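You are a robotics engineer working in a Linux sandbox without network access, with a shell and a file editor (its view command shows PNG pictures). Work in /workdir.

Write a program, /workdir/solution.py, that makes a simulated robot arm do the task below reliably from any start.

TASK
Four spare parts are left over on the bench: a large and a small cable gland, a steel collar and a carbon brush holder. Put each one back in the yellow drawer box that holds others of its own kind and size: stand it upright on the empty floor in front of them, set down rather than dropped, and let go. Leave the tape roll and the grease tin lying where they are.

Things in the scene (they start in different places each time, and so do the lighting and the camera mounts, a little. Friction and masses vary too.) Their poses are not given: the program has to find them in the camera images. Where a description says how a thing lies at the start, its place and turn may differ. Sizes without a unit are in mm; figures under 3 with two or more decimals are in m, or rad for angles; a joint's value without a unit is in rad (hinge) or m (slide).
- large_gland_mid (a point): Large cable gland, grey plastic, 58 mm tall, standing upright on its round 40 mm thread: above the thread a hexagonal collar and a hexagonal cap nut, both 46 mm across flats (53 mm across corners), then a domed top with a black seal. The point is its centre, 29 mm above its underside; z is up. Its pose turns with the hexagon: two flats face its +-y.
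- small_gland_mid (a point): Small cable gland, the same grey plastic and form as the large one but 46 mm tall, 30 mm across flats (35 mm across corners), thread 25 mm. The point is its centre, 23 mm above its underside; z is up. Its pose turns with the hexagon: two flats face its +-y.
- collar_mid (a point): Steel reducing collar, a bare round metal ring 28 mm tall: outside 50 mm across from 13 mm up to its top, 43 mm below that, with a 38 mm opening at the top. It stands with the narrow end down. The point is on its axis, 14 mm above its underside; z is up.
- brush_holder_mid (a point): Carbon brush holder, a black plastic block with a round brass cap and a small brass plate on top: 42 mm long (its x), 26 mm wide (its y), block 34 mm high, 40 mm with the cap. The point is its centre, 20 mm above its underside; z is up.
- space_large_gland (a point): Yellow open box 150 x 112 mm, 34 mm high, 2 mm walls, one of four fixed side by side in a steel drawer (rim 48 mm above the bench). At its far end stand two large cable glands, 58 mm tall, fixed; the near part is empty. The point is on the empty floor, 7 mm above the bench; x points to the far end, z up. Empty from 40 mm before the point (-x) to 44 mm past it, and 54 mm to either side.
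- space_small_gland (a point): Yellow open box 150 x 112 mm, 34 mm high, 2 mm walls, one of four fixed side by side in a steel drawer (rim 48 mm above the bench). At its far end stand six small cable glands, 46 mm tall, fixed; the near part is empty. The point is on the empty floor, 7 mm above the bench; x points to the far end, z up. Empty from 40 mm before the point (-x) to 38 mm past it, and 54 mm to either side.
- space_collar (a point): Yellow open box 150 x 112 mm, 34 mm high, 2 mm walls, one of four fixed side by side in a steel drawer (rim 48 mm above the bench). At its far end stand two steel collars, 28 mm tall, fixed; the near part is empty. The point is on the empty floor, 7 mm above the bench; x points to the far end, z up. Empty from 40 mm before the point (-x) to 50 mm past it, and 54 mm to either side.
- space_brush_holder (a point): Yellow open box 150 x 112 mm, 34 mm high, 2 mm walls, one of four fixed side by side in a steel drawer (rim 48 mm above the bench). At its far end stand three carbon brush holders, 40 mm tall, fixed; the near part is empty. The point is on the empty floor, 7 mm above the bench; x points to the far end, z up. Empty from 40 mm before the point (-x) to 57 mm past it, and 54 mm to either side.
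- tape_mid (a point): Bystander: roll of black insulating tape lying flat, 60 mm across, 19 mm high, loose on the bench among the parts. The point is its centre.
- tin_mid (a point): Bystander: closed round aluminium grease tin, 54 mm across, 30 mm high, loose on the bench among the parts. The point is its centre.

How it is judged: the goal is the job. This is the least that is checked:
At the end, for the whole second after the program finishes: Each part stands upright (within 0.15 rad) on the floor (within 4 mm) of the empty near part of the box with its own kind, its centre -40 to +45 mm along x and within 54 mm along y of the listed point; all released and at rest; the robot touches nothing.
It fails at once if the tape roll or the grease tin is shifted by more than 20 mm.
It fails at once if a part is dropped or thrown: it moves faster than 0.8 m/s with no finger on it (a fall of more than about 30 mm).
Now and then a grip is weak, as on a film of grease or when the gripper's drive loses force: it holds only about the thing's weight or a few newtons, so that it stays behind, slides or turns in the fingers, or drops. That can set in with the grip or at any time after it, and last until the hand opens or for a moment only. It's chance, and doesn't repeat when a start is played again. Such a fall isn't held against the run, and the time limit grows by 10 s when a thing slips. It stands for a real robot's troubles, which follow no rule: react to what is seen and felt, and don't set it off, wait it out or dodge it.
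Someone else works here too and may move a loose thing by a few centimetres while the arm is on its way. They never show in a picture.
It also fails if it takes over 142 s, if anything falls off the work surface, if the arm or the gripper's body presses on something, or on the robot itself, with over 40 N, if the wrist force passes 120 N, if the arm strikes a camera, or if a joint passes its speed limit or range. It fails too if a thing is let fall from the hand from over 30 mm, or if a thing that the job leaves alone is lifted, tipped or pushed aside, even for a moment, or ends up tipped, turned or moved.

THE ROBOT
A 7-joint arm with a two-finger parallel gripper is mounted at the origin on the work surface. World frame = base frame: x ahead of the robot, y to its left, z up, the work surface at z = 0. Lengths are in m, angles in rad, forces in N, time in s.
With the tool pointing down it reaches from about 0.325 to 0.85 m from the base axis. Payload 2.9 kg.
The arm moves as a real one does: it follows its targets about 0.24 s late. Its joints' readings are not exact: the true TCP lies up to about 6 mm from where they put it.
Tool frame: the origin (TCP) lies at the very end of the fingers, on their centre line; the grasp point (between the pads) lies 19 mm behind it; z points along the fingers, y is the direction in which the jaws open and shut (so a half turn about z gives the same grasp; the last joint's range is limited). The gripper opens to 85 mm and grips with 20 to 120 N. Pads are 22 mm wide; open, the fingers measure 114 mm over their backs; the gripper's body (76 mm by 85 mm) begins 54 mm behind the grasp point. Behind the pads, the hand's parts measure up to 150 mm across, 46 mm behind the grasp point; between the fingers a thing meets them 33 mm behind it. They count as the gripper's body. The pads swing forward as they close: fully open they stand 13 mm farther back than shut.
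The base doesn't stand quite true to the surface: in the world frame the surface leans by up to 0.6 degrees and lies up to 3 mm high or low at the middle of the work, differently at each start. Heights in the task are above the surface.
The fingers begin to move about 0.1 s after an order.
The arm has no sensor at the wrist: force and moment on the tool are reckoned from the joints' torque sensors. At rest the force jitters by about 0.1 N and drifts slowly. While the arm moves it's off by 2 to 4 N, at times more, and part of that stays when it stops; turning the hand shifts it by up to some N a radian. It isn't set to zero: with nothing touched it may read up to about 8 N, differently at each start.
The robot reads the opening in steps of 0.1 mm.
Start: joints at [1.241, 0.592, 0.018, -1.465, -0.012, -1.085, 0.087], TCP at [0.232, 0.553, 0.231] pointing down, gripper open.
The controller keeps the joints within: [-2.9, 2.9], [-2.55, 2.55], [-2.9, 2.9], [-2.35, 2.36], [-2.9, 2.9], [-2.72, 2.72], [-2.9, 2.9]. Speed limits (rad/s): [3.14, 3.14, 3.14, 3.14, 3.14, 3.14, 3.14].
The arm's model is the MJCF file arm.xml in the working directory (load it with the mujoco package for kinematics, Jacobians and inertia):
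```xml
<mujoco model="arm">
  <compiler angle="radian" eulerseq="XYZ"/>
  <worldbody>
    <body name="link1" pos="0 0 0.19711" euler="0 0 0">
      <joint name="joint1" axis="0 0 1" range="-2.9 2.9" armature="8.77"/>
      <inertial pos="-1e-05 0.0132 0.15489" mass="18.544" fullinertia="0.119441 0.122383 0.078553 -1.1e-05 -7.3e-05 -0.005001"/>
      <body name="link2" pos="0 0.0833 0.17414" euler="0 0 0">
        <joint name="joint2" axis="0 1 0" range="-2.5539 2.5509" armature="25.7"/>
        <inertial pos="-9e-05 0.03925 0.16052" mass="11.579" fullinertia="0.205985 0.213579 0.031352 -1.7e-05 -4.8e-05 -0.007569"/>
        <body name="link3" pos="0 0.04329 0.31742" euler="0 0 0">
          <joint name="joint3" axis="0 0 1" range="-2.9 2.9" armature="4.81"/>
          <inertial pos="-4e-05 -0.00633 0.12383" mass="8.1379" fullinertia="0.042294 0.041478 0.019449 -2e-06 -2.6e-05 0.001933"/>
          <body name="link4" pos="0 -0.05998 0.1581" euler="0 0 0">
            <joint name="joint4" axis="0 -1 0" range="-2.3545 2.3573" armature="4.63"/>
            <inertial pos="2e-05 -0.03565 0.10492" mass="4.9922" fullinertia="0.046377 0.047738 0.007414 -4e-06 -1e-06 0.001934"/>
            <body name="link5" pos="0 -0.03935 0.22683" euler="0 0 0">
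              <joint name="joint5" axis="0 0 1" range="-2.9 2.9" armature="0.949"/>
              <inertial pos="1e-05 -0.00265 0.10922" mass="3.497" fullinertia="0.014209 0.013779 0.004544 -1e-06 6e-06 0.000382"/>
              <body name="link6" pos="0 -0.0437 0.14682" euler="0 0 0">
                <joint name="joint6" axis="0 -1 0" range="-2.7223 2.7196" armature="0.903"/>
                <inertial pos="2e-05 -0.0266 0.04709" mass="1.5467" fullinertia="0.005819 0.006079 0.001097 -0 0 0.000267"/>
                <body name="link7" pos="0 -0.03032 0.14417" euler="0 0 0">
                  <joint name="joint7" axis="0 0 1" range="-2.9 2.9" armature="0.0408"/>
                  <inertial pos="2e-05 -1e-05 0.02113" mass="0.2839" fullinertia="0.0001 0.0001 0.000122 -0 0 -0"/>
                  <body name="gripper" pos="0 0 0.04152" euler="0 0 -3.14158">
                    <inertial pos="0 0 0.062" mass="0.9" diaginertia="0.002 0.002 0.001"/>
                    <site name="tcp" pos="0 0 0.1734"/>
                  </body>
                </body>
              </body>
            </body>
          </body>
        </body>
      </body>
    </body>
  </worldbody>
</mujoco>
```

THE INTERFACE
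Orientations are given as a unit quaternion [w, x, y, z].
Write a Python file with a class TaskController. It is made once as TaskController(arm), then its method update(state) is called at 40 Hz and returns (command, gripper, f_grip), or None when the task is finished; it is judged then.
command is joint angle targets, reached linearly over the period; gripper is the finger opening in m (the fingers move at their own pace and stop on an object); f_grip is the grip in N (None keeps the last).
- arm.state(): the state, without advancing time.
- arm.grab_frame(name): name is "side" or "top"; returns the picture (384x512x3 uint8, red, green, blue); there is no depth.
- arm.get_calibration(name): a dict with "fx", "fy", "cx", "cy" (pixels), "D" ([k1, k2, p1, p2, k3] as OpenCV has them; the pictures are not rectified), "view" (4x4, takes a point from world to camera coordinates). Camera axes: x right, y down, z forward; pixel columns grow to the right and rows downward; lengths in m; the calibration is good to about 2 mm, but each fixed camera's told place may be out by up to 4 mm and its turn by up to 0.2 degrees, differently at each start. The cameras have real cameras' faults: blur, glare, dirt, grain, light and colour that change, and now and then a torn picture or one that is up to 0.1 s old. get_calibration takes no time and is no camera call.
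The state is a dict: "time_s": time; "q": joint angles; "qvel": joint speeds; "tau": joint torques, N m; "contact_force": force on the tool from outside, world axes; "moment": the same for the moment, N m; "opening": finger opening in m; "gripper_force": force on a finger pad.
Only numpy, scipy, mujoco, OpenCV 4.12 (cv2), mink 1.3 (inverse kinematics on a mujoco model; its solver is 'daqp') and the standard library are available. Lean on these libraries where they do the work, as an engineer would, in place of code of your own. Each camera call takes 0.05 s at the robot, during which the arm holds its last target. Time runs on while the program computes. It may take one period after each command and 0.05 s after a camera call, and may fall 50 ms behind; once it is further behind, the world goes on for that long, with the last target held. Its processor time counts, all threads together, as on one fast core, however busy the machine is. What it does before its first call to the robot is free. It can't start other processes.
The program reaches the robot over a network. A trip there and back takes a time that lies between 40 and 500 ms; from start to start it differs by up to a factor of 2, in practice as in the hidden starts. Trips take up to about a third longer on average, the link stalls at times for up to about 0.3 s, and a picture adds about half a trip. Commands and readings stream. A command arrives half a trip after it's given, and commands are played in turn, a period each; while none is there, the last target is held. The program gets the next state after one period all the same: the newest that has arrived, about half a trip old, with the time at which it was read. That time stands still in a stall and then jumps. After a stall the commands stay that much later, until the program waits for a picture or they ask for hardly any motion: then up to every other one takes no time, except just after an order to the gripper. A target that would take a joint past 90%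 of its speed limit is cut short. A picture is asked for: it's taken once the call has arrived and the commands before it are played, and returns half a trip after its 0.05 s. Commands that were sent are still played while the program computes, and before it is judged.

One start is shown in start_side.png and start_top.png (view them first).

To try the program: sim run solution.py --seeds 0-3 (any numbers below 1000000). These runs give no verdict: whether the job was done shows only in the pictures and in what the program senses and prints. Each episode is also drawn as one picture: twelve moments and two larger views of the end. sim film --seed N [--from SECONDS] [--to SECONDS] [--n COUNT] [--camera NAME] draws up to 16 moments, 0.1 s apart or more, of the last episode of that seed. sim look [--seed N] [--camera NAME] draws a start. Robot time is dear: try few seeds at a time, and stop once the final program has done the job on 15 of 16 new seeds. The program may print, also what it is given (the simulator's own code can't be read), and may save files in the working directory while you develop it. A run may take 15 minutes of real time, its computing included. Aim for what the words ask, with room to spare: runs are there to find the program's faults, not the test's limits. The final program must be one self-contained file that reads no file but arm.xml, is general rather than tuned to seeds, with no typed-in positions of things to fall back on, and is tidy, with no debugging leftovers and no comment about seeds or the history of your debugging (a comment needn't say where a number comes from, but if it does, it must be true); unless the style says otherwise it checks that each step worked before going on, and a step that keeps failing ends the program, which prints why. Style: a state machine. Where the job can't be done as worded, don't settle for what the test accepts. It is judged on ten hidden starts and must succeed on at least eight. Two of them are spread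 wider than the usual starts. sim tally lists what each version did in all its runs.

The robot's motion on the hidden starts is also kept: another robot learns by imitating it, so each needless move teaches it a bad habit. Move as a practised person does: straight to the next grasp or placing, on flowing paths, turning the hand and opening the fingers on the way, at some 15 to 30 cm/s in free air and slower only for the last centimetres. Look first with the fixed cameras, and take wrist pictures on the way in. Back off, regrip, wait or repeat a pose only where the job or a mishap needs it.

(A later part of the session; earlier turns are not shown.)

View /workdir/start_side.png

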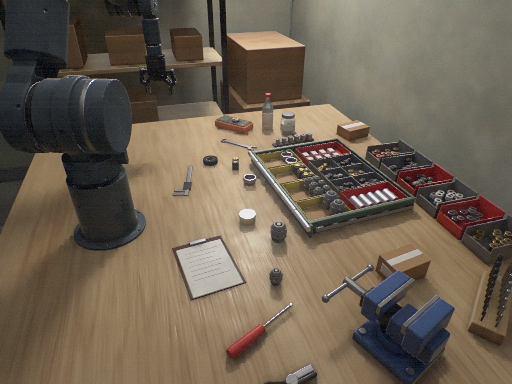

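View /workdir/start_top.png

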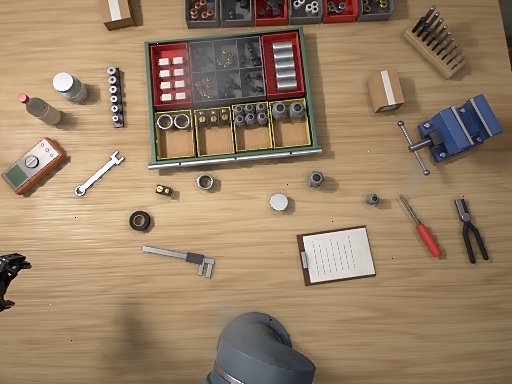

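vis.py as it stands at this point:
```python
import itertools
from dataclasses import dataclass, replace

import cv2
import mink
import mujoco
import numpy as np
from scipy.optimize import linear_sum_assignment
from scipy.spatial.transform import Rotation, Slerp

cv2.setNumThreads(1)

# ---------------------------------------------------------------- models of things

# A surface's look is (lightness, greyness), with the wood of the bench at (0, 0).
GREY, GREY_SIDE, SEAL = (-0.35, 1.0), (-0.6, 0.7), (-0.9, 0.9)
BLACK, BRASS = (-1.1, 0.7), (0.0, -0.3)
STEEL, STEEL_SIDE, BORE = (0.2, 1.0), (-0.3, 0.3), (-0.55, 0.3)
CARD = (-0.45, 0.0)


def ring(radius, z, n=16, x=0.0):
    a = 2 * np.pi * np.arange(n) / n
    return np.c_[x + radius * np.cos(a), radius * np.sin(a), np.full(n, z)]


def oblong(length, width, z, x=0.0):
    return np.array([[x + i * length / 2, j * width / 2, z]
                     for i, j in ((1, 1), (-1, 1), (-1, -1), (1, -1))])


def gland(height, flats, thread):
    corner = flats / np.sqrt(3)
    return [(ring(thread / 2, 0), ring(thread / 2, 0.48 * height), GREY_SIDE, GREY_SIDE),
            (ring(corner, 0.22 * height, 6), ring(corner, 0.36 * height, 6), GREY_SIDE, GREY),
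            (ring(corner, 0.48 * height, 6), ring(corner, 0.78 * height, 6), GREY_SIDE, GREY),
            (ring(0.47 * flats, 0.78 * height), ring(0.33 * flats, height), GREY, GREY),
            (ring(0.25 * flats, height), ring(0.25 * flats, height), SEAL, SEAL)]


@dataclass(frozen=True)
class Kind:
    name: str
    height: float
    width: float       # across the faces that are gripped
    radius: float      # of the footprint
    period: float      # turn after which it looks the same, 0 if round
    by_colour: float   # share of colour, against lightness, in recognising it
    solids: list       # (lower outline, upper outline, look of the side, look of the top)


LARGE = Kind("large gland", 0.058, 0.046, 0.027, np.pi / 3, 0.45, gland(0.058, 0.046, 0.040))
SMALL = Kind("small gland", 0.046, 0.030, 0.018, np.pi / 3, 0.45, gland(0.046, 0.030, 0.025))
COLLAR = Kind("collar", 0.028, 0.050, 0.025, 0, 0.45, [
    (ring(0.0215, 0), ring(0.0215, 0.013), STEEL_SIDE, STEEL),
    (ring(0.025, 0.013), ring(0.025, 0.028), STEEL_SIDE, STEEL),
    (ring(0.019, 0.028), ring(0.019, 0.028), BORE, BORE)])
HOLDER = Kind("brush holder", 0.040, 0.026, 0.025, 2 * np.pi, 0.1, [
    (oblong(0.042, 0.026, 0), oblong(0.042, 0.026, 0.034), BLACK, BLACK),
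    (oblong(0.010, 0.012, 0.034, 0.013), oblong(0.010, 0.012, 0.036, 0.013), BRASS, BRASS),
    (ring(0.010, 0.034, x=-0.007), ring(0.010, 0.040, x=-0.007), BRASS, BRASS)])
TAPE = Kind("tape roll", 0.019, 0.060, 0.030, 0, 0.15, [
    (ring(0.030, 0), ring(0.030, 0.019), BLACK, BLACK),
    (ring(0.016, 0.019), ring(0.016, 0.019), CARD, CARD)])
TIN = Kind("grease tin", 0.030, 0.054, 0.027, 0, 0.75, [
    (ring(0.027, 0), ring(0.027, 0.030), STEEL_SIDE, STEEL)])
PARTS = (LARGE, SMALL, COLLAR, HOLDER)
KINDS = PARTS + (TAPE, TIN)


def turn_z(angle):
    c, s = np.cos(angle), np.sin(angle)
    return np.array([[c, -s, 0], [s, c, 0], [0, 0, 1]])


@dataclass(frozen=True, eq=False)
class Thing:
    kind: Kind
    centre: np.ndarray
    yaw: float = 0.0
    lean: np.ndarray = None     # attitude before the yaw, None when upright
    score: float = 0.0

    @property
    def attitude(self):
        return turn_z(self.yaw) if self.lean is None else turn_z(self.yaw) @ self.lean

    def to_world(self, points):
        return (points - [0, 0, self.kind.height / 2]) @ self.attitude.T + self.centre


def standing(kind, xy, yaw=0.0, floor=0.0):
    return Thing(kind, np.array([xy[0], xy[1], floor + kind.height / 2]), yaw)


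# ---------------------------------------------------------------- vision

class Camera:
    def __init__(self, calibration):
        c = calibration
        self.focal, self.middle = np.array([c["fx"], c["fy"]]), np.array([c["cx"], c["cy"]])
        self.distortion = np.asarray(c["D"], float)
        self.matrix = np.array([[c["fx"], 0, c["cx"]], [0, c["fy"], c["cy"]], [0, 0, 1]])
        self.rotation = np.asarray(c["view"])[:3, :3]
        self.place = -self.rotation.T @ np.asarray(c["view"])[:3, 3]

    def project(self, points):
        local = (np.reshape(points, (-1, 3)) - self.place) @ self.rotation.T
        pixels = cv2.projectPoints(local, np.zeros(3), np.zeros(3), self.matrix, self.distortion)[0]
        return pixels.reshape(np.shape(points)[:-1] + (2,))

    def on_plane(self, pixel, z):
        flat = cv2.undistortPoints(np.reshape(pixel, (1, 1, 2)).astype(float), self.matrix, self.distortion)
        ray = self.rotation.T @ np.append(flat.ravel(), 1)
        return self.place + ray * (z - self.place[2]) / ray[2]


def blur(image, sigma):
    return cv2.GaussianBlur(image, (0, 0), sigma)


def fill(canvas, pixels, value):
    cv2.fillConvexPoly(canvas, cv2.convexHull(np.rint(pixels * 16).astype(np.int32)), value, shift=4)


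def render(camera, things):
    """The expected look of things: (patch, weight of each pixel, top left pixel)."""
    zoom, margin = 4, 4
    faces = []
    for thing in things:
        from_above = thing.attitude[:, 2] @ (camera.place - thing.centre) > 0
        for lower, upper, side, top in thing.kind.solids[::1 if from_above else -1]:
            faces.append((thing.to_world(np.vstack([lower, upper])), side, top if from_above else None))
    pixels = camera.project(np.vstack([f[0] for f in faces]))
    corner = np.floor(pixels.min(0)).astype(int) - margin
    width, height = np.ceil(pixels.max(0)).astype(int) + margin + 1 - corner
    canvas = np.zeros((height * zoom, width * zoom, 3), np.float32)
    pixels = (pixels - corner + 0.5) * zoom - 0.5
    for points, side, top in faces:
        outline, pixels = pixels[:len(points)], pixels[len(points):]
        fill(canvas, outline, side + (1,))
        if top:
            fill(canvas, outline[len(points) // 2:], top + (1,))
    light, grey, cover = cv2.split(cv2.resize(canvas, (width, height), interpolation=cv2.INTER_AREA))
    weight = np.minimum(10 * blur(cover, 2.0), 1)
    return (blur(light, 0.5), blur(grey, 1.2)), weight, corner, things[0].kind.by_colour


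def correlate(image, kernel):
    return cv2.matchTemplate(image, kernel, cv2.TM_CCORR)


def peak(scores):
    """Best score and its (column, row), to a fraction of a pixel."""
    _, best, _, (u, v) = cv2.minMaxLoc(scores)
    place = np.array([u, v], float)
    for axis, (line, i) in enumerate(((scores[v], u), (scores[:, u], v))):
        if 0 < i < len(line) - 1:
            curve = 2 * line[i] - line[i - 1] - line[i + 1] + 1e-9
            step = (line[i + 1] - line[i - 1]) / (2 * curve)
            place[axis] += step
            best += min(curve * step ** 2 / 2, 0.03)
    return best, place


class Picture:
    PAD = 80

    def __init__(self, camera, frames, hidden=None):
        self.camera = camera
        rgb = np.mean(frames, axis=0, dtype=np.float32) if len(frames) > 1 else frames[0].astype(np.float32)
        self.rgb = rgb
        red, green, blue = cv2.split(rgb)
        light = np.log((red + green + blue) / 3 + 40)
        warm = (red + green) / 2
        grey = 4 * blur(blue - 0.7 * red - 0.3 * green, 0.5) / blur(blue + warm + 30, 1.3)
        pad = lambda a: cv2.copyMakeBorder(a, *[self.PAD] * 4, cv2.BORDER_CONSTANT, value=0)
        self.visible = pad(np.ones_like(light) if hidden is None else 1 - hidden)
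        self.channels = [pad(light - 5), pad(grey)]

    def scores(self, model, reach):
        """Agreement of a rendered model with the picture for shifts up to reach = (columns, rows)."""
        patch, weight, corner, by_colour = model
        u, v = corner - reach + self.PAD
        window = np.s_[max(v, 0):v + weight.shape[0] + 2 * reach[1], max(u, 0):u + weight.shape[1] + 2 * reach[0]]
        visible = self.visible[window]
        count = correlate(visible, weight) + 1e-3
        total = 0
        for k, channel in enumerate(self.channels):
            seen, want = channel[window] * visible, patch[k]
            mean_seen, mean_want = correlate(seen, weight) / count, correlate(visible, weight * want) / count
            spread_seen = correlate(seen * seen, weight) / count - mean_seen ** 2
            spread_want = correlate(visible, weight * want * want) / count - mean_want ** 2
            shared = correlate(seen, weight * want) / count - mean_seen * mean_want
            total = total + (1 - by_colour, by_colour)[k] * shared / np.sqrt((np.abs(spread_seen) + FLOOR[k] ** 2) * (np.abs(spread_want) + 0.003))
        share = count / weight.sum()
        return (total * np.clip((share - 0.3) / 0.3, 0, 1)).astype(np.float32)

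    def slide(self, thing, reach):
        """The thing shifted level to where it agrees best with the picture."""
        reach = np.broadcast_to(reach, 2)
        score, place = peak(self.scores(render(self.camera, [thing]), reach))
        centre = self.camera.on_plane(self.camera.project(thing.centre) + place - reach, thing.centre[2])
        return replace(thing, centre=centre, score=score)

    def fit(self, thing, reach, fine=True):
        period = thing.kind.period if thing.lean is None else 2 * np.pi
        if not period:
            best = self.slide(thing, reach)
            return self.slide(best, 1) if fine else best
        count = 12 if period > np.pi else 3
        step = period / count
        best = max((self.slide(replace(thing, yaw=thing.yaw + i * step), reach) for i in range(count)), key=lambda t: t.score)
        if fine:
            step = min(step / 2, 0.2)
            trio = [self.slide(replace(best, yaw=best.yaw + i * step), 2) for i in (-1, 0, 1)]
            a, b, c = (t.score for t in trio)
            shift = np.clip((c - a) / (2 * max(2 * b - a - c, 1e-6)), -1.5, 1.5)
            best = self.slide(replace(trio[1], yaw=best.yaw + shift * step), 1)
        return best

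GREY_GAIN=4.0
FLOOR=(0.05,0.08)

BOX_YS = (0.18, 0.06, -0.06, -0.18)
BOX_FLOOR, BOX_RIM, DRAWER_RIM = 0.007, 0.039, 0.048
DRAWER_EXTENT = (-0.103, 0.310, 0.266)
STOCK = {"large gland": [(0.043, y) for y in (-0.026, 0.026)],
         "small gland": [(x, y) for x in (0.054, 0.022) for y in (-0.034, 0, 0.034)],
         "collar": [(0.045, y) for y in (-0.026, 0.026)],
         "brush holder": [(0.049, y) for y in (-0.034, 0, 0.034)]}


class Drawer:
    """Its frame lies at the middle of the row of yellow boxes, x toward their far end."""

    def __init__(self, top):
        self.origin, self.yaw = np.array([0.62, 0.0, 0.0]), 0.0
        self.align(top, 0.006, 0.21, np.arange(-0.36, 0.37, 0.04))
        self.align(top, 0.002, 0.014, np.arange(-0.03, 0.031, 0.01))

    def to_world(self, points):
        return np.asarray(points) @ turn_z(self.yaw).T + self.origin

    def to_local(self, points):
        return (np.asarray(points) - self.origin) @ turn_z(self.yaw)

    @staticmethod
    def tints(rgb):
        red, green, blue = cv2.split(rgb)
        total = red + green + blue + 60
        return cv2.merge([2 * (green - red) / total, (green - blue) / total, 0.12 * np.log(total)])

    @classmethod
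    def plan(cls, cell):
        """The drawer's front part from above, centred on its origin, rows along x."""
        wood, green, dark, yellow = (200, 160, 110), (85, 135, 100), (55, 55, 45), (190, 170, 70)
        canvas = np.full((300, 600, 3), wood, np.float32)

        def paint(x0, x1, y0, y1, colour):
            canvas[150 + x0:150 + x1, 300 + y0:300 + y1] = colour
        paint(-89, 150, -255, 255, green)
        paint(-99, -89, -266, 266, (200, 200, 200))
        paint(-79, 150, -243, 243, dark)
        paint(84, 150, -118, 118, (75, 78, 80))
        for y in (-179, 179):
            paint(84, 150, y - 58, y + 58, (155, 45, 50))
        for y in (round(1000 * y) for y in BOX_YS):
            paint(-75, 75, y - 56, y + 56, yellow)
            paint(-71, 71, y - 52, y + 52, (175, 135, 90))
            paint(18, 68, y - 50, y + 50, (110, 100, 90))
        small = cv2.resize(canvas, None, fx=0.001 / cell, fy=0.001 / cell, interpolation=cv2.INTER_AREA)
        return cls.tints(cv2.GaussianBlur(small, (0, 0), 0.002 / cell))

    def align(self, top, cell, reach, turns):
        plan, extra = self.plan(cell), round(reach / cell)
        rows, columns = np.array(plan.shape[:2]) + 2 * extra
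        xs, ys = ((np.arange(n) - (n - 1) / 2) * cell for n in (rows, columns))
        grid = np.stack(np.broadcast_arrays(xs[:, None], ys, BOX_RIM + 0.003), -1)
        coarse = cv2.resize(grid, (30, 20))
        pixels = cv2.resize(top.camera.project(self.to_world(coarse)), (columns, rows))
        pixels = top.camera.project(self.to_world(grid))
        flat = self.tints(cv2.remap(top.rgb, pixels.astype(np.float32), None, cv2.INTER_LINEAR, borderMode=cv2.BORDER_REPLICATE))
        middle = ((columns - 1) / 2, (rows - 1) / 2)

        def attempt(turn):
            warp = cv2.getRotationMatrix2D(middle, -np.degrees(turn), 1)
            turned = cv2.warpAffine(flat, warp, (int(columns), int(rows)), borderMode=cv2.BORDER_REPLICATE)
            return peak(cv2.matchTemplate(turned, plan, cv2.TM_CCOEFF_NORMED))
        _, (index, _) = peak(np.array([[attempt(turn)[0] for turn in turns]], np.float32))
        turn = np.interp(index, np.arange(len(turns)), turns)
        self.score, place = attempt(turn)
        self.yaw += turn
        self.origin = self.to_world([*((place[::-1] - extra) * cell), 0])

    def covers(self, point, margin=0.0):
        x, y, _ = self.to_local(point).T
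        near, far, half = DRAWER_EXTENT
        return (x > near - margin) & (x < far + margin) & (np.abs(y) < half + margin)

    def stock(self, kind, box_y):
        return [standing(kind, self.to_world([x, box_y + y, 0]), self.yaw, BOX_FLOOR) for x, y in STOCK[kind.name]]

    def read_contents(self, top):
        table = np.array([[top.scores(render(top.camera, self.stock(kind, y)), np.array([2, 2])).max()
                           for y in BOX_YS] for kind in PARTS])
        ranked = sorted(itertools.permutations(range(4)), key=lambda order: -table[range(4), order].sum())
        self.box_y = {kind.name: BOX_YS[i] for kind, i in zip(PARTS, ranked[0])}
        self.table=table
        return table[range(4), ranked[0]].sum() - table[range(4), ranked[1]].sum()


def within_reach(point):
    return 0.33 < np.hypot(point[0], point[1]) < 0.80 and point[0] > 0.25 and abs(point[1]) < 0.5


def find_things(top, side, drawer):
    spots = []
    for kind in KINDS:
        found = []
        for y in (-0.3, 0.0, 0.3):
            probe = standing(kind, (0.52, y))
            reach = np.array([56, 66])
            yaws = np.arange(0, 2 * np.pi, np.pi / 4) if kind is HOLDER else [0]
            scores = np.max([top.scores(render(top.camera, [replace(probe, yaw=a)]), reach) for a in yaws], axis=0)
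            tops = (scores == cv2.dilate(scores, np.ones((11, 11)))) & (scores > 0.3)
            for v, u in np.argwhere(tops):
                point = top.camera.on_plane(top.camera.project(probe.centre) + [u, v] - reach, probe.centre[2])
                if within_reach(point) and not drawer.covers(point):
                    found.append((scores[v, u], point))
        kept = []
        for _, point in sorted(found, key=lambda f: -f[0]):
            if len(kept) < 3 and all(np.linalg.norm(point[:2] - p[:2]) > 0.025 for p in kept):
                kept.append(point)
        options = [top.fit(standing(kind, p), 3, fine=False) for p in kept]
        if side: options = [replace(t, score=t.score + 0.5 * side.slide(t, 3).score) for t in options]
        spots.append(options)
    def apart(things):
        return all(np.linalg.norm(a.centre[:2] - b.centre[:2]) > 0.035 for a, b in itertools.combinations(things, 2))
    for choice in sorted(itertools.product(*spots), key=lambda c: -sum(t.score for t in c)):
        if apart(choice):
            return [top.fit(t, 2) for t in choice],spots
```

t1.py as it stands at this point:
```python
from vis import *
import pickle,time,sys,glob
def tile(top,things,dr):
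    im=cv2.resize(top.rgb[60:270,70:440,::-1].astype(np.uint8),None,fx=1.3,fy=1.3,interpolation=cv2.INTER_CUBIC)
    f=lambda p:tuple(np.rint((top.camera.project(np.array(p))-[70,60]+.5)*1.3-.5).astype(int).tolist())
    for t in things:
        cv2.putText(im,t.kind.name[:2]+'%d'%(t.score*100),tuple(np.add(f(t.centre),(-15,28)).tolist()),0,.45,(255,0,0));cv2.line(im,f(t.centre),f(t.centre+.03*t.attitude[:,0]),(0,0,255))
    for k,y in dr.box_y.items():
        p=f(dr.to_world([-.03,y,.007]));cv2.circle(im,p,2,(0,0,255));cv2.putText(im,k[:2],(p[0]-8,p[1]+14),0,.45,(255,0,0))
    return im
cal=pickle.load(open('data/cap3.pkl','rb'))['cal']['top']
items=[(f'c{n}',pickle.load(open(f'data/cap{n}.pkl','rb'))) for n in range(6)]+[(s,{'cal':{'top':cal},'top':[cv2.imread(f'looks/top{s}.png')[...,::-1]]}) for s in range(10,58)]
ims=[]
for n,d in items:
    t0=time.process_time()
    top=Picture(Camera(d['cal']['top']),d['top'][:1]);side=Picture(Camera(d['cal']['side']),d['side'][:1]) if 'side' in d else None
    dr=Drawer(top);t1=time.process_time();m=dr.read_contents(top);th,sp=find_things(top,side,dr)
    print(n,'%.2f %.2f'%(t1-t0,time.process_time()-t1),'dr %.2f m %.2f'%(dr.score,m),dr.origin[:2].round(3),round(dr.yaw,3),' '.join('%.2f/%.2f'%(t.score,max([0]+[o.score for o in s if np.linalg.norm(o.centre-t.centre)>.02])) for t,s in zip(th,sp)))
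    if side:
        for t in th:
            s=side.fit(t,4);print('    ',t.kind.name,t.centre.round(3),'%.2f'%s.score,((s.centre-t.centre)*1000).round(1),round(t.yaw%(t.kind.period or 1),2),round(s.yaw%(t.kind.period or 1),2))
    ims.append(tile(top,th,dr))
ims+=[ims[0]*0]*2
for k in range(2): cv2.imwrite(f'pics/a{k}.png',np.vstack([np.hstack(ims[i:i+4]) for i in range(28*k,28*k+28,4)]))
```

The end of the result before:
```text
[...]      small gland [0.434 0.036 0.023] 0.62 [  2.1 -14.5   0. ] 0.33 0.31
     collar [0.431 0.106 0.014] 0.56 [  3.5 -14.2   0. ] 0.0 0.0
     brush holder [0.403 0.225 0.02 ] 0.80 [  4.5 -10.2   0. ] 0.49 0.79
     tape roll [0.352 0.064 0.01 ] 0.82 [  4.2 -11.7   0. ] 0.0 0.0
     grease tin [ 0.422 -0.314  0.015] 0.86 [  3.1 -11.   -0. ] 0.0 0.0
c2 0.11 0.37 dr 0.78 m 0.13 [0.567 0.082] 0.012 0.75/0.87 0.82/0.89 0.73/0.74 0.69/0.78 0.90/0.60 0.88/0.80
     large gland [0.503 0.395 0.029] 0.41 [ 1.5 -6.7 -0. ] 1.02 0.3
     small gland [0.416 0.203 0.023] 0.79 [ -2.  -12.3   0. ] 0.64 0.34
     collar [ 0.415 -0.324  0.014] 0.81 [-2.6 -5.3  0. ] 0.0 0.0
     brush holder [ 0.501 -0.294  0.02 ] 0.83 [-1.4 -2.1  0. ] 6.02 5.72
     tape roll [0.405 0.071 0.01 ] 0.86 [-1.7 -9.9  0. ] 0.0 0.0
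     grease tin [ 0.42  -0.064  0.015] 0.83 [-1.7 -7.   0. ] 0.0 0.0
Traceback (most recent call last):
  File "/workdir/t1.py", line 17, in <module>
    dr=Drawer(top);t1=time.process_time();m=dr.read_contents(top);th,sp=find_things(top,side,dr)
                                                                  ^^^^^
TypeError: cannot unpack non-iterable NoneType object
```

```bash
cd /workdir; python3 - <<'E'
s=open('vis.py').read()
s=s.replace("len(kept) < 3","len(kept) < 6").replace("0.33 < np.hypot(point[0], point[1]) < 0.80 and point[0] > 0.25 and abs(point[1]) < 0.5","0.33 < np.hypot(point[0], point[1]) < 0.72 and point[0] > 0.25 and abs(point[1]) < 0.46")
s=s.replace("scores > 0.3)","scores > 0.2)")
open('vis.py','w').write(s)
s=open('t1.py').read()
s=s.replace("    ims.append","    lab.append((n,d,[(KINDS.index(t.kind),t.centre,t.yaw) for t in th],dr.origin,dr.yaw,dr.box_y))\n    ims.append").replace("ims=[]","ims=[];lab=[]")+"pickle.dump(lab,open('data/lab.pkl','wb'))\n"
open('t1.py','w').write(s)
E
OMP_NUM_THREADS=1 python3 t1.py | grep -v '^    '
```

View /workdir/pics/a0.png

```text
c0 0.13 0.60 dr 0.78 m 0.20 [ 0.666 -0.013] -0.078 0.74/0.89 0.79/0.83 0.65/0.75 0.77/0.68 0.84/0.64 0.88/0.91
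c1 0.11 0.60 dr 0.78 m 0.07 [0.58  0.085] 0.074 0.70/0.74 0.64/0.85 0.73/0.77 0.66/0.62 0.82/0.56 0.81/0.98
c2 0.11 0.62 dr 0.78 m 0.13 [0.567 0.082] 0.012 0.75/0.87 0.82/0.89 0.73/0.74 0.69/0.78 0.90/0.60 0.88/0.80
c3 0.12 0.65 dr 0.76 m 0.11 [ 0.643 -0.056] -0.063 0.79/0.92 0.81/0.76 0.77/0.81 0.66/0.86 0.83/0.62 0.87/0.96
c4 0.12 0.62 dr 0.75 m 0.02 [0.62  0.011] -0.039 0.69/0.72 0.79/0.79 0.75/0.66 0.69/0.72 0.80/0.69 0.79/0.80
c5 0.11 0.59 dr 0.78 m 0.13 [0.656 0.051] -0.067 0.81/0.88 0.81/0.94 0.72/0.85 0.75/0.78 0.91/0.61 0.89/0.86
10 0.11 0.53 dr 0.78 m 0.17 [ 0.638 -0.039] -0.062 0.81/0.64 0.83/0.68 0.76/0.60 0.68/0.51 0.88/0.44 0.87/0.58
11 0.11 0.55 dr 0.71 m 0.17 [0.598 0.043] -0.045 0.72/0.44 0.52/0.54 0.65/0.49 0.67/0.45 0.79/0.38 0.74/0.44
12 0.11 0.54 dr 0.75 m 0.08 [ 0.665 -0.029] -0.041 0.74/0.60 0.79/0.65 0.72/0.54 0.71/0.46 0.81/0.43 0.89/0.62
13 0.11 0.54 dr 0.74 m 0.10 [0.647 0.008] -0.008 0.77/0.64 0.80/0.65 0.72/0.54 0.68/0.50 0.80/0.42 0.91/0.58
14 0.11 0.56 dr 0.74 m 0.07 [ 0.678 -0.007] 0.059 0.78/0.61 0.69/0.58 0.73/0.54 0.57/0.50 0.81/0.43 0.82/0.59
15 0.12 0.56 dr 0.74 m 0.07 [0.662 0.089] -0.082 0.69/0.63 0.74/0.56 0.74/0.52 0.61/0.48 0.82/0.37 0.85/0.64
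16 0.12 0.57 dr 0.75 m 0.06 [ 0.639 -0.114] 0.019 0.73/0.56 0.69/0.52 0.75/0.51 0.68/0.44 0.79/0.37 0.89/0.64
17 0.12 0.56 dr 0.74 m 0.09 [ 0.663 -0.01 ] -0.019 0.84/0.65 0.79/0.69 0.75/0.58 0.68/0.58 0.87/0.42 0.88/0.53
18 0.12 0.54 dr 0.73 m 0.10 [ 0.629 -0.045] -0.063 0.68/0.44 0.60/0.53 0.68/0.45 0.66/0.46 0.66/0.33 0.74/0.54
19 0.12 0.57 dr 0.75 m 0.12 [0.639 0.01 ] -0.049 0.73/0.64 0.74/0.57 0.73/0.53 0.70/0.51 0.87/0.49 0.88/0.61
20 0.13 0.61 dr 0.79 m 0.14 [ 0.677 -0.02 ] 0.014 0.80/0.65 0.77/0.65 0.77/0.57 0.68/0.49 0.85/0.41 0.89/0.58
21 0.13 0.62 dr 0.74 m 0.04 [0.568 0.102] -0.031 0.80/0.52 0.65/0.58 0.73/0.52 0.56/0.51 0.87/0.51 0.87/0.58
22 0.13 0.59 dr 0.76 m 0.13 [0.651 0.048] 0.062 0.83/0.63 0.80/0.63 0.69/0.58 0.71/0.53 0.87/0.44 0.88/0.56
23 0.13 0.59 dr 0.64 m 0.07 [0.693 0.092] -0.067 0.74/0.60 0.75/0.60 0.72/0.52 0.64/0.54 0.73/0.49 0.90/0.61
24 0.13 0.59 dr 0.77 m 0.20 [0.664 0.011] -0.002 0.80/0.64 0.80/0.61 0.76/0.55 0.66/0.50 0.84/0.46 0.85/0.58
25 0.13 0.60 dr 0.76 m 0.01 [0.608 0.031] 0.021 0.74/0.62 0.79/0.58 0.73/0.54 0.68/0.51 0.76/0.43 0.86/0.59
26 0.13 0.57 dr 0.79 m 0.12 [0.68  0.035] 0.024 0.80/0.63 0.73/0.60 0.76/0.53 0.61/0.52 0.85/0.43 0.89/0.59
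27 0.12 0.55 dr 0.80 m 0.16 [0.694 0.009] -0.028 0.71/0.63 0.78/0.64 0.70/0.54 0.66/0.50 0.88/0.30 0.90/0.63
28 0.12 0.52 dr 0.78 m 0.19 [0.659 0.049] -0.064 0.78/0.63 0.81/0.65 0.63/0.55 0.69/0.48 0.90/0.31 0.86/0.56
29 0.11 0.54 dr 0.74 m 0.12 [ 0.659 -0.031] 0.013 0.81/0.60 0.80/0.64 0.77/0.56 0.74/0.49 0.85/0.37 0.90/0.56
30 0.12 0.55 dr 0.77 m 0.00 [0.661 0.044] 0.069 0.74/0.59 0.78/0.63 0.75/0.54 0.66/0.44 0.82/0.44 0.90/0.63
31 0.12 0.54 dr 0.76 m 0.08 [0.642 0.049] -0.015 0.72/0.56 0.69/0.67 0.71/0.57 0.65/0.42 0.82/0.35 0.86/0.60
32 0.12 0.55 dr 0.74 m 0.13 [0.685 0.05 ] 0.01 0.75/0.61 0.70/0.59 0.74/0.53 0.70/0.52 0.82/0.48 0.89/0.55
33 0.11 0.58 dr 0.70 m 0.16 [ 0.694 -0.033] -0.039 0.71/0.61 0.77/0.53 0.72/0.49 0.73/0.49 0.80/0.48 0.89/0.63
34 0.12 0.55 dr 0.77 m 0.17 [ 0.635 -0.09 ] 0.013 0.83/0.62 0.87/0.73 0.73/0.58 0.64/0.47 0.88/0.34 0.90/0.51
35 0.12 0.56 dr 0.71 m 0.08 [0.648 0.051] 0.097 0.75/0.56 0.70/0.58 0.77/0.54 0.72/0.48 0.82/0.42 0.90/0.60
36 0.13 0.62 dr 0.76 m 0.13 [ 0.642 -0.085] -0.017 0.72/0.64 0.73/0.58 0.78/0.51 0.72/0.48 0.86/0.49 0.87/0.62
37 0.13 0.61 dr 0.78 m 0.07 [0.656 0.003] 0.092 0.47/0.65 0.84/0.45 0.75/0.45 0.70/0.50 0.89/0.39 0.81/0.44
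38 0.13 0.60 dr 0.76 m 0.08 [ 0.686 -0.124] 0.026 0.82/0.63 0.82/0.62 0.80/0.58 0.59/0.51 0.78/0.42 0.80/0.58
39 0.13 0.60 dr 0.77 m 0.12 [0.652 0.115] 0.001 0.72/0.62 0.74/0.58 0.62/0.51 0.74/0.45 0.75/0.48 0.84/0.62
40 0.13 0.60 dr 0.79 m 0.11 [ 0.602 -0.013] -0.032 0.83/0.62 0.82/0.73 0.69/0.60 0.75/0.48 0.88/0.51 0.90/0.53
41 0.13 0.59 dr 0.72 m 0.10 [0.623 0.085] 0.073 0.78/0.66 0.68/0.57 0.75/0.53 0.68/0.51 0.80/0.46 0.87/0.62
42 0.12 0.60 dr 0.76 m 0.06 [ 0.663 -0.091] 0.013 0.69/0.63 0.79/0.56 0.79/0.50 0.62/0.51 0.78/0.47 0.88/0.64
43 0.12 0.58 dr 0.71 m 0.14 [ 0.652 -0.032] 0.05 0.78/0.61 0.75/0.55 0.72/0.54 0.65/0.54 0.84/0.54 0.91/0.62
44 0.12 0.60 dr 0.73 m 0.18 [0.633 0.01 ] 0.122 0.80/0.64 0.81/0.64 0.71/0.55 0.67/0.49 0.86/0.37 0.79/0.55
45 0.12 0.59 dr 0.74 m 0.09 [0.664 0.095] 0.078 0.74/0.55 0.77/0.58 0.75/0.52 0.65/0.49 0.88/0.35 0.87/0.60
46 0.12 0.57 dr 0.76 m 0.24 [ 0.686 -0.08 ] 0.042 0.84/0.62 0.83/0.63 0.75/0.57 0.67/0.54 0.89/0.40 0.88/0.59
47 0.13 0.56 dr 0.71 m 0.15 [ 0.656 -0.037] -0.015 0.80/0.63 0.78/0.68 0.70/0.57 0.71/0.46 0.90/0.34 0.88/0.56
48 0.12 0.57 dr 0.73 m 0.16 [ 0.67  -0.123] 0.021 0.76/0.59 0.71/0.64 0.74/0.52 0.60/0.48 0.88/0.32 0.89/0.56
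49 0.12 0.58 dr 0.75 m 0.12 [ 0.649 -0.103] 0.057 0.72/0.61 0.78/0.56 0.79/0.51 0.62/0.47 0.86/0.41 0.90/0.63
50 0.12 0.58 dr 0.73 m 0.23 [0.664 0.049] 0.098 0.85/0.62 0.85/0.65 0.73/0.60 0.53/0.46 0.89/0.38 0.89/0.57
51 0.12 0.56 dr 0.79 m 0.22 [ 0.647 -0.092] -0.041 0.83/0.64 0.82/0.67 0.73/0.59 0.70/0.45 0.87/0.40 0.90/0.61
52 0.13 0.60 dr 0.79 m 0.15 [0.607 0.052] -0.052 0.84/0.61 0.76/0.71 0.72/0.58 0.70/0.48 0.89/0.30 0.90/0.54
53 0.13 0.61 dr 0.74 m 0.13 [ 0.639 -0.016] 0.098 0.72/0.59 0.74/0.59 0.75/0.56 0.70/0.46 0.82/0.39 0.89/0.66
54 0.13 0.57 dr 0.76 m 0.12 [ 0.69  -0.031] 0.028 0.83/0.53 0.77/0.60 0.76/0.58 0.67/0.45 0.83/0.40 0.88/0.60
55 0.13 0.57 dr 0.75 m 0.03 [0.676 0.056] -0.038 0.74/0.60 0.75/0.62 0.72/0.55 0.70/0.45 0.82/0.41 0.89/0.64
56 0.12 0.53 dr 0.72 m 0.11 [0.654 0.01 ] 0.093 0.63/0.38 0.66/0.56 0.59/0.44 0.59/0.48 0.83/0.38 0.62/0.47
57 0.12 0.60 dr 0.76 m 0.14 [ 0.675 -0.089] 0.01 0.73/0.65 0.72/0.56 0.81/0.53 0.70/0.46 0.80/0.43 0.88/0.62
```

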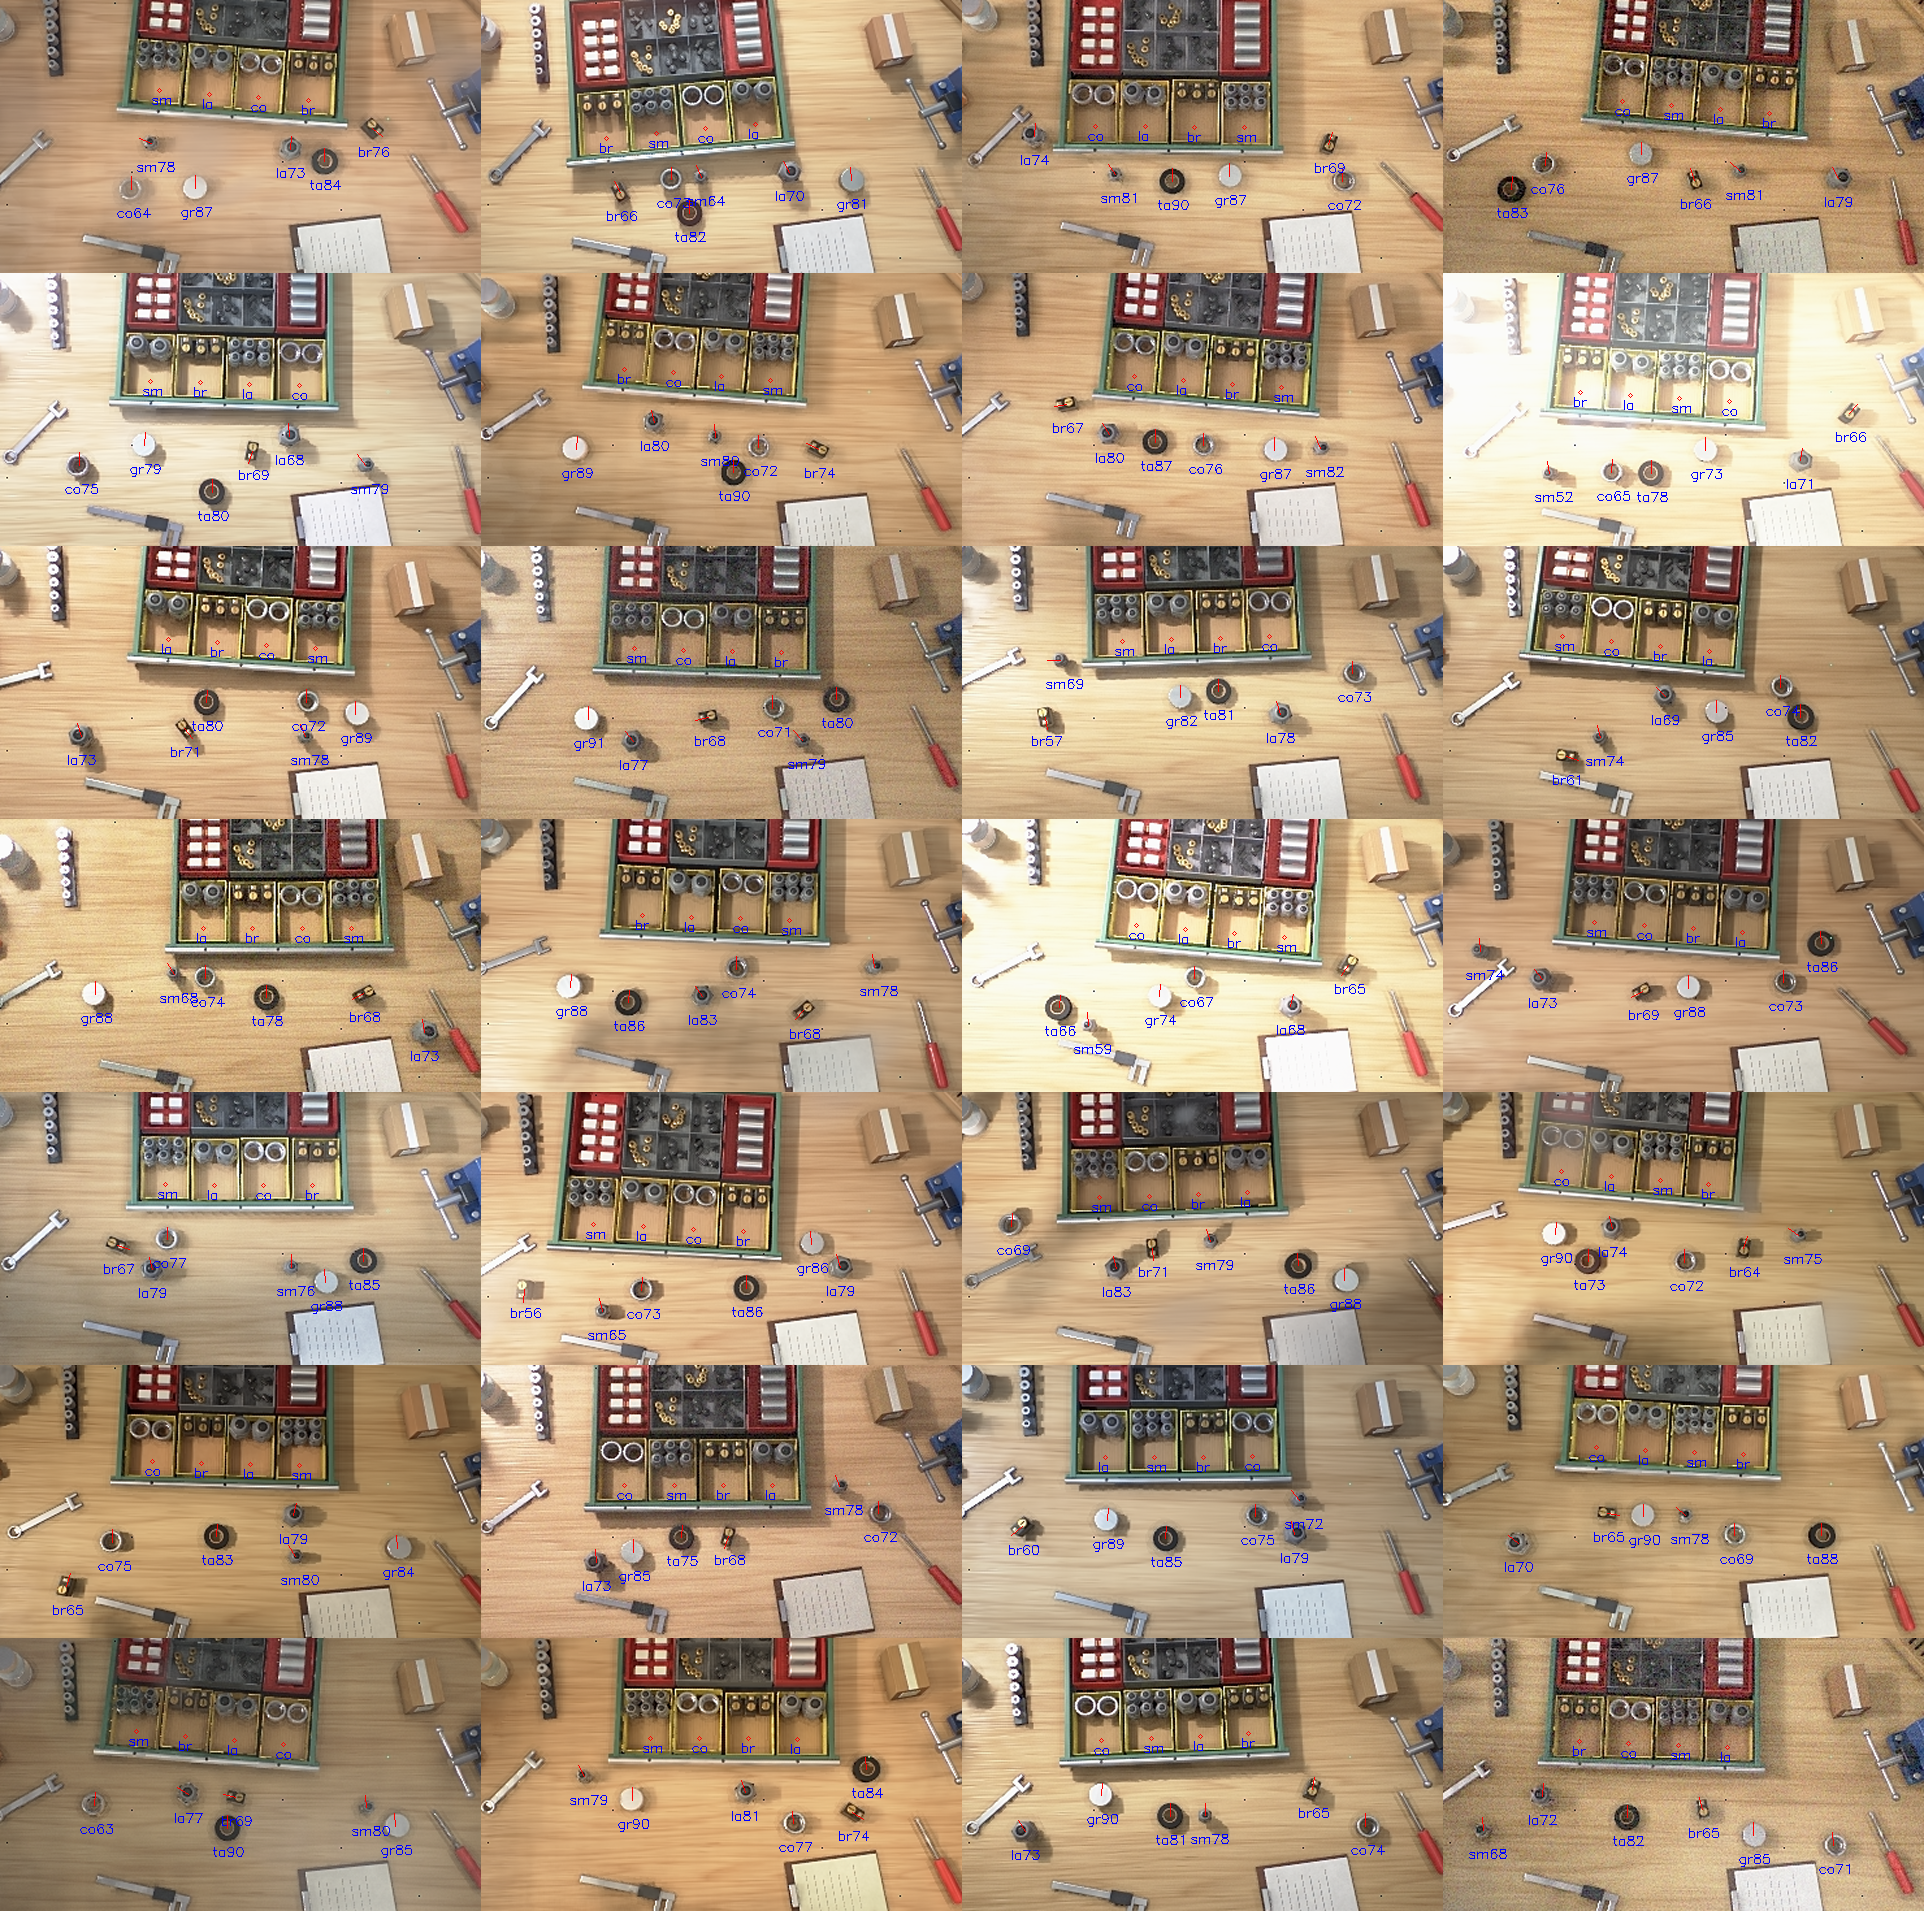

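```bash
cd /workdir; cat > t3.py <<'E'
from vis import *
import pickle
lab=pickle.load(open('data/lab.pkl','rb'))
def rect(cam,im,o,yaw,z,hx,cell):
    a=np.arange(hx,-hx,-cell)-cell/2;X,Y=np.meshgrid(a,a,indexing='ij')
    P=np.stack([X,Y,0*X],-1)@turn_z(yaw).T+[o[0],o[1],z]
    return cv2.remap(im.astype(np.float32),cam.project(P).astype(np.float32),None,cv2.INTER_CUBIC)
A=[[] for _ in range(6)];B=[[] for _ in range(4)]
for n,d,th,o,yaw,by in lab:
    if n in('c4',37,25,30):continue
    cam=Camera(d['cal']['top'])
    for k,c,a in th: A[k].append(rect(cam,d['top'][0],c,a,KINDS[k].height*(.9 if k>1 else .75),.04,.00025))
    for k,K in enumerate(PARTS): B[k].append(rect(cam,d['top'][0],o+turn_z(yaw)@[0,by[K.name],0],yaw,K.height+.007,.08,1/3000))
r1=np.hstack([np.mean(a,0) for a in A]);r2=np.hstack([np.mean(a,0)[:480,:480] for a in B])
im=np.clip(np.vstack([r1,r2]),0,255).astype(np.uint8)[...,::-1].copy()
cv2.imwrite('pics/a.png',im)
E
python3 t3.py
```

View /workdir/pics/a.png

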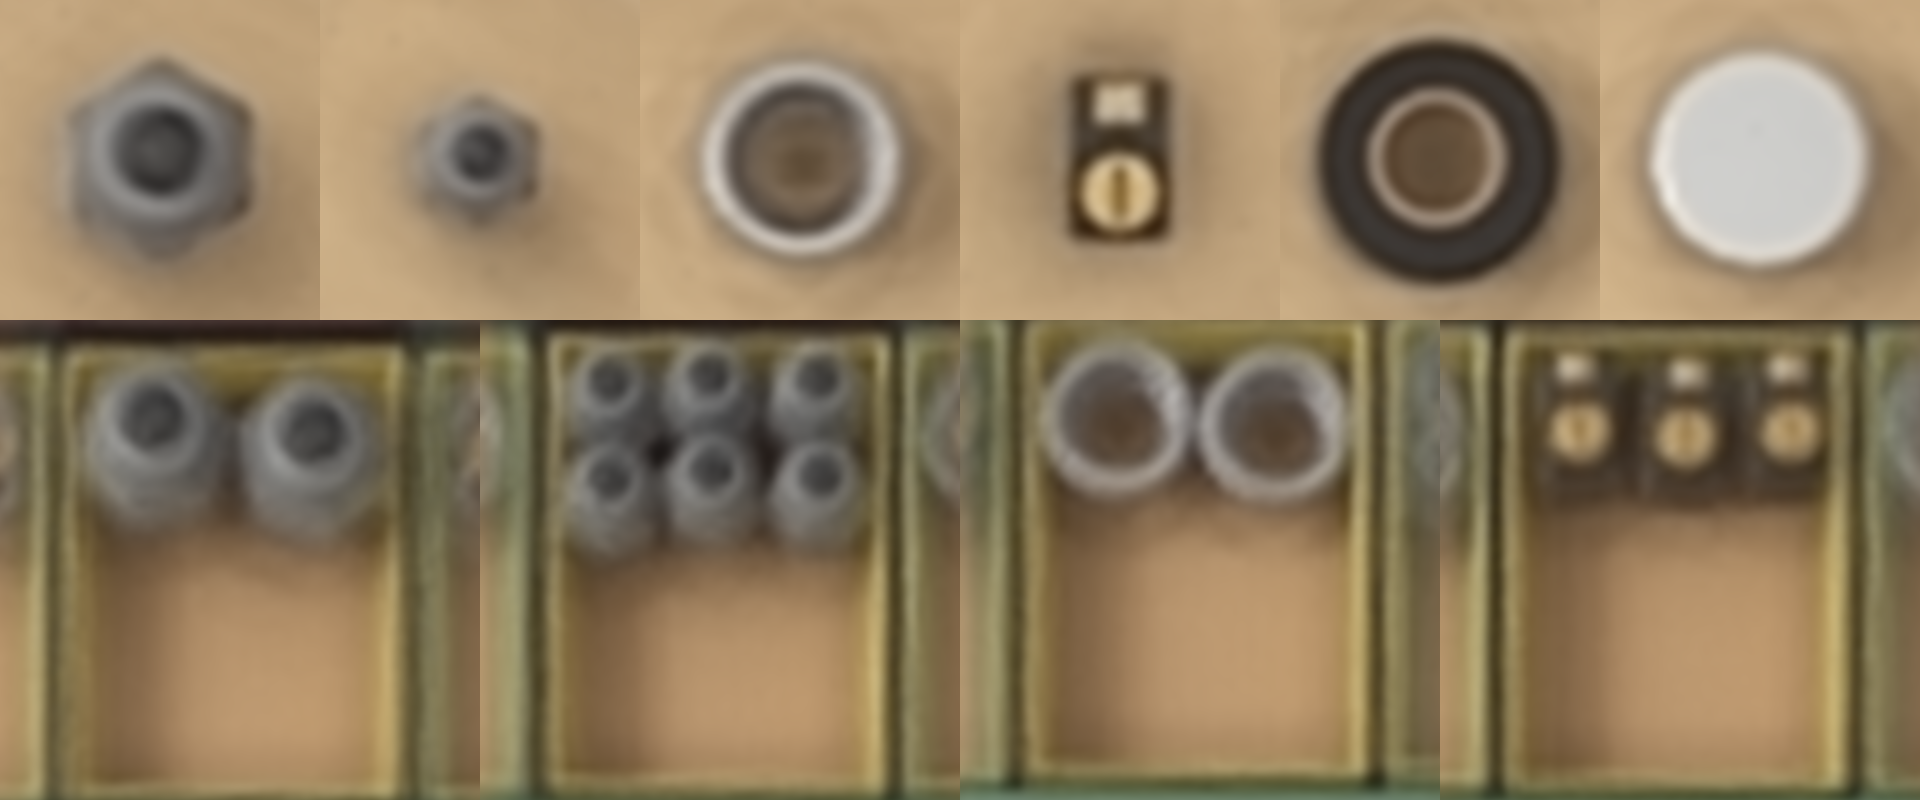

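```bash
cd /workdir; cat > t4.py <<'E'
from vis import *
import pickle,sys
from scipy.optimize import minimize
lab=pickle.load(open('data/lab.pkl','rb'))
pics=[]
for n,d,th,o,yaw,by in lab[:30]:
    pics.append((Picture(Camera(d['cal']['top']),d['top']),th,1))
    if 'side' in d: pics.append((Picture(Camera(d['cal']['side']),d['side']),th,3))
def gl(p,K,thread):
    h,f=K.height,K.width;c=f/np.sqrt(3);G=(p[0],1.);S=(p[1],p[2]);E=(-.7,p[3]);D=(p[11],p[12]);T=(p[13],p[2])
    return [(ring(thread/2,0),ring(thread/2,p[6]*h),T,T),(ring(c,p[4]*h,6),ring(c,p[5]*h,6),S,G),(ring(c,p[6]*h,6),ring(c,p[7]*h,6),S,G),(ring(p[8]*f,p[7]*h),ring(p[9]*f,h),D,(p[14],1.)),(ring(p[10]*f,h),ring(p[10]*f,h),E,E)]
g0=[-.25,-.5,.7,.9,.22,.36,.48,.78,.47,.33,.25,-.3,.9,-.6,-.2]
def co(p,K): return [(ring(.0215,0),ring(.0215,.013),(p[0],p[1]),STEEL),(ring(.025,.013),ring(.025,.028),(p[2],p[3]),(p[4],1.)),(ring(.019,.028),ring(.019,.028),(-.45,p[5]),(-.45,p[5]))]
def ho(p,K): return [(oblong(.042,.026,0),oblong(.042,.026,.034),(-.9,.3),(p[0],p[1])),(oblong(p[2]/10,p[3]/10,.034,p[4]/10),oblong(p[2]/10,p[3]/10,.036,p[4]/10),(p[8],p[9]),(p[8],p[9])),(ring(p[5]/10,.034,x=p[6]/10),ring(p[5]/10,.04,x=p[6]/10),(p[10],p[11]),(p[7],p[11]))]
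k=int(sys.argv[1]);K=KINDS[k]
fn,p0=[(lambda p,K:gl(p,K,.04),g0),(lambda p,K:gl(p,K,.025),g0),(co,[-.4,.2,-.3,.3,.15,.3]),(ho,[-.75,.3,.1,.12,.14,.1,-.075,0,0,.2,-.3,-.3])][k]
data=[(P,P.fit(standing(K,th[k][1],th[k][2]),4),w) for P,th,w in pics]
def cost(p):
    Q=replace(K,solids=fn([float(x) for x in p],K))
    return -np.average([P.slide(replace(t,kind=Q),1).score for P,t,w in data],weights=[w for *_,w in data])
p=np.array(p0,float);best=cost(p);print(k,best)
for it in range(7):
    for i in range(len(p)):
        for s in(1,-1):
            q=p.copy();q[i]+=s*max(abs(p0[i]),.15)*(.16 if it<4 else .06);c=cost(q)
            if c<best-2e-4:p,best=q,c;break
print(k,best,p.round(2).tolist())
E
for k in 0 1 2 3; do OMP_NUM_THREADS=1 python3 t4.py $k & done; wait
```

```text
2 -0.7081195985277494
2 -0.733568382759889 [-0.53, 0.07, -0.3, 0.05, 0.25, 0.4]
3 -0.7323968832691511
3 -0.7608921738962332 [-1.11, 0.51, 0.1, 0.12, 0.14, 0.09, -0.08, -0.02, 0.05, 0.2, -0.49, -0.51]
1 -0.7473539672791958
1 -0.7777404089768728 [-0.21, -0.5, 0.59, 1.53, 0.36, 0.42, 0.4, 0.73, 0.47, 0.36, 0.25, -0.44, 1.04, -0.7, -0.07]
0 -0.7322369193037351
0 -0.7642146162688732 [-0.25, -0.5, 0.48, 1.19, 0.37, 0.42, 0.48, 0.73, 0.44, 0.36, 0.25, -0.44, 0.95, -0.7, -0.04]
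```

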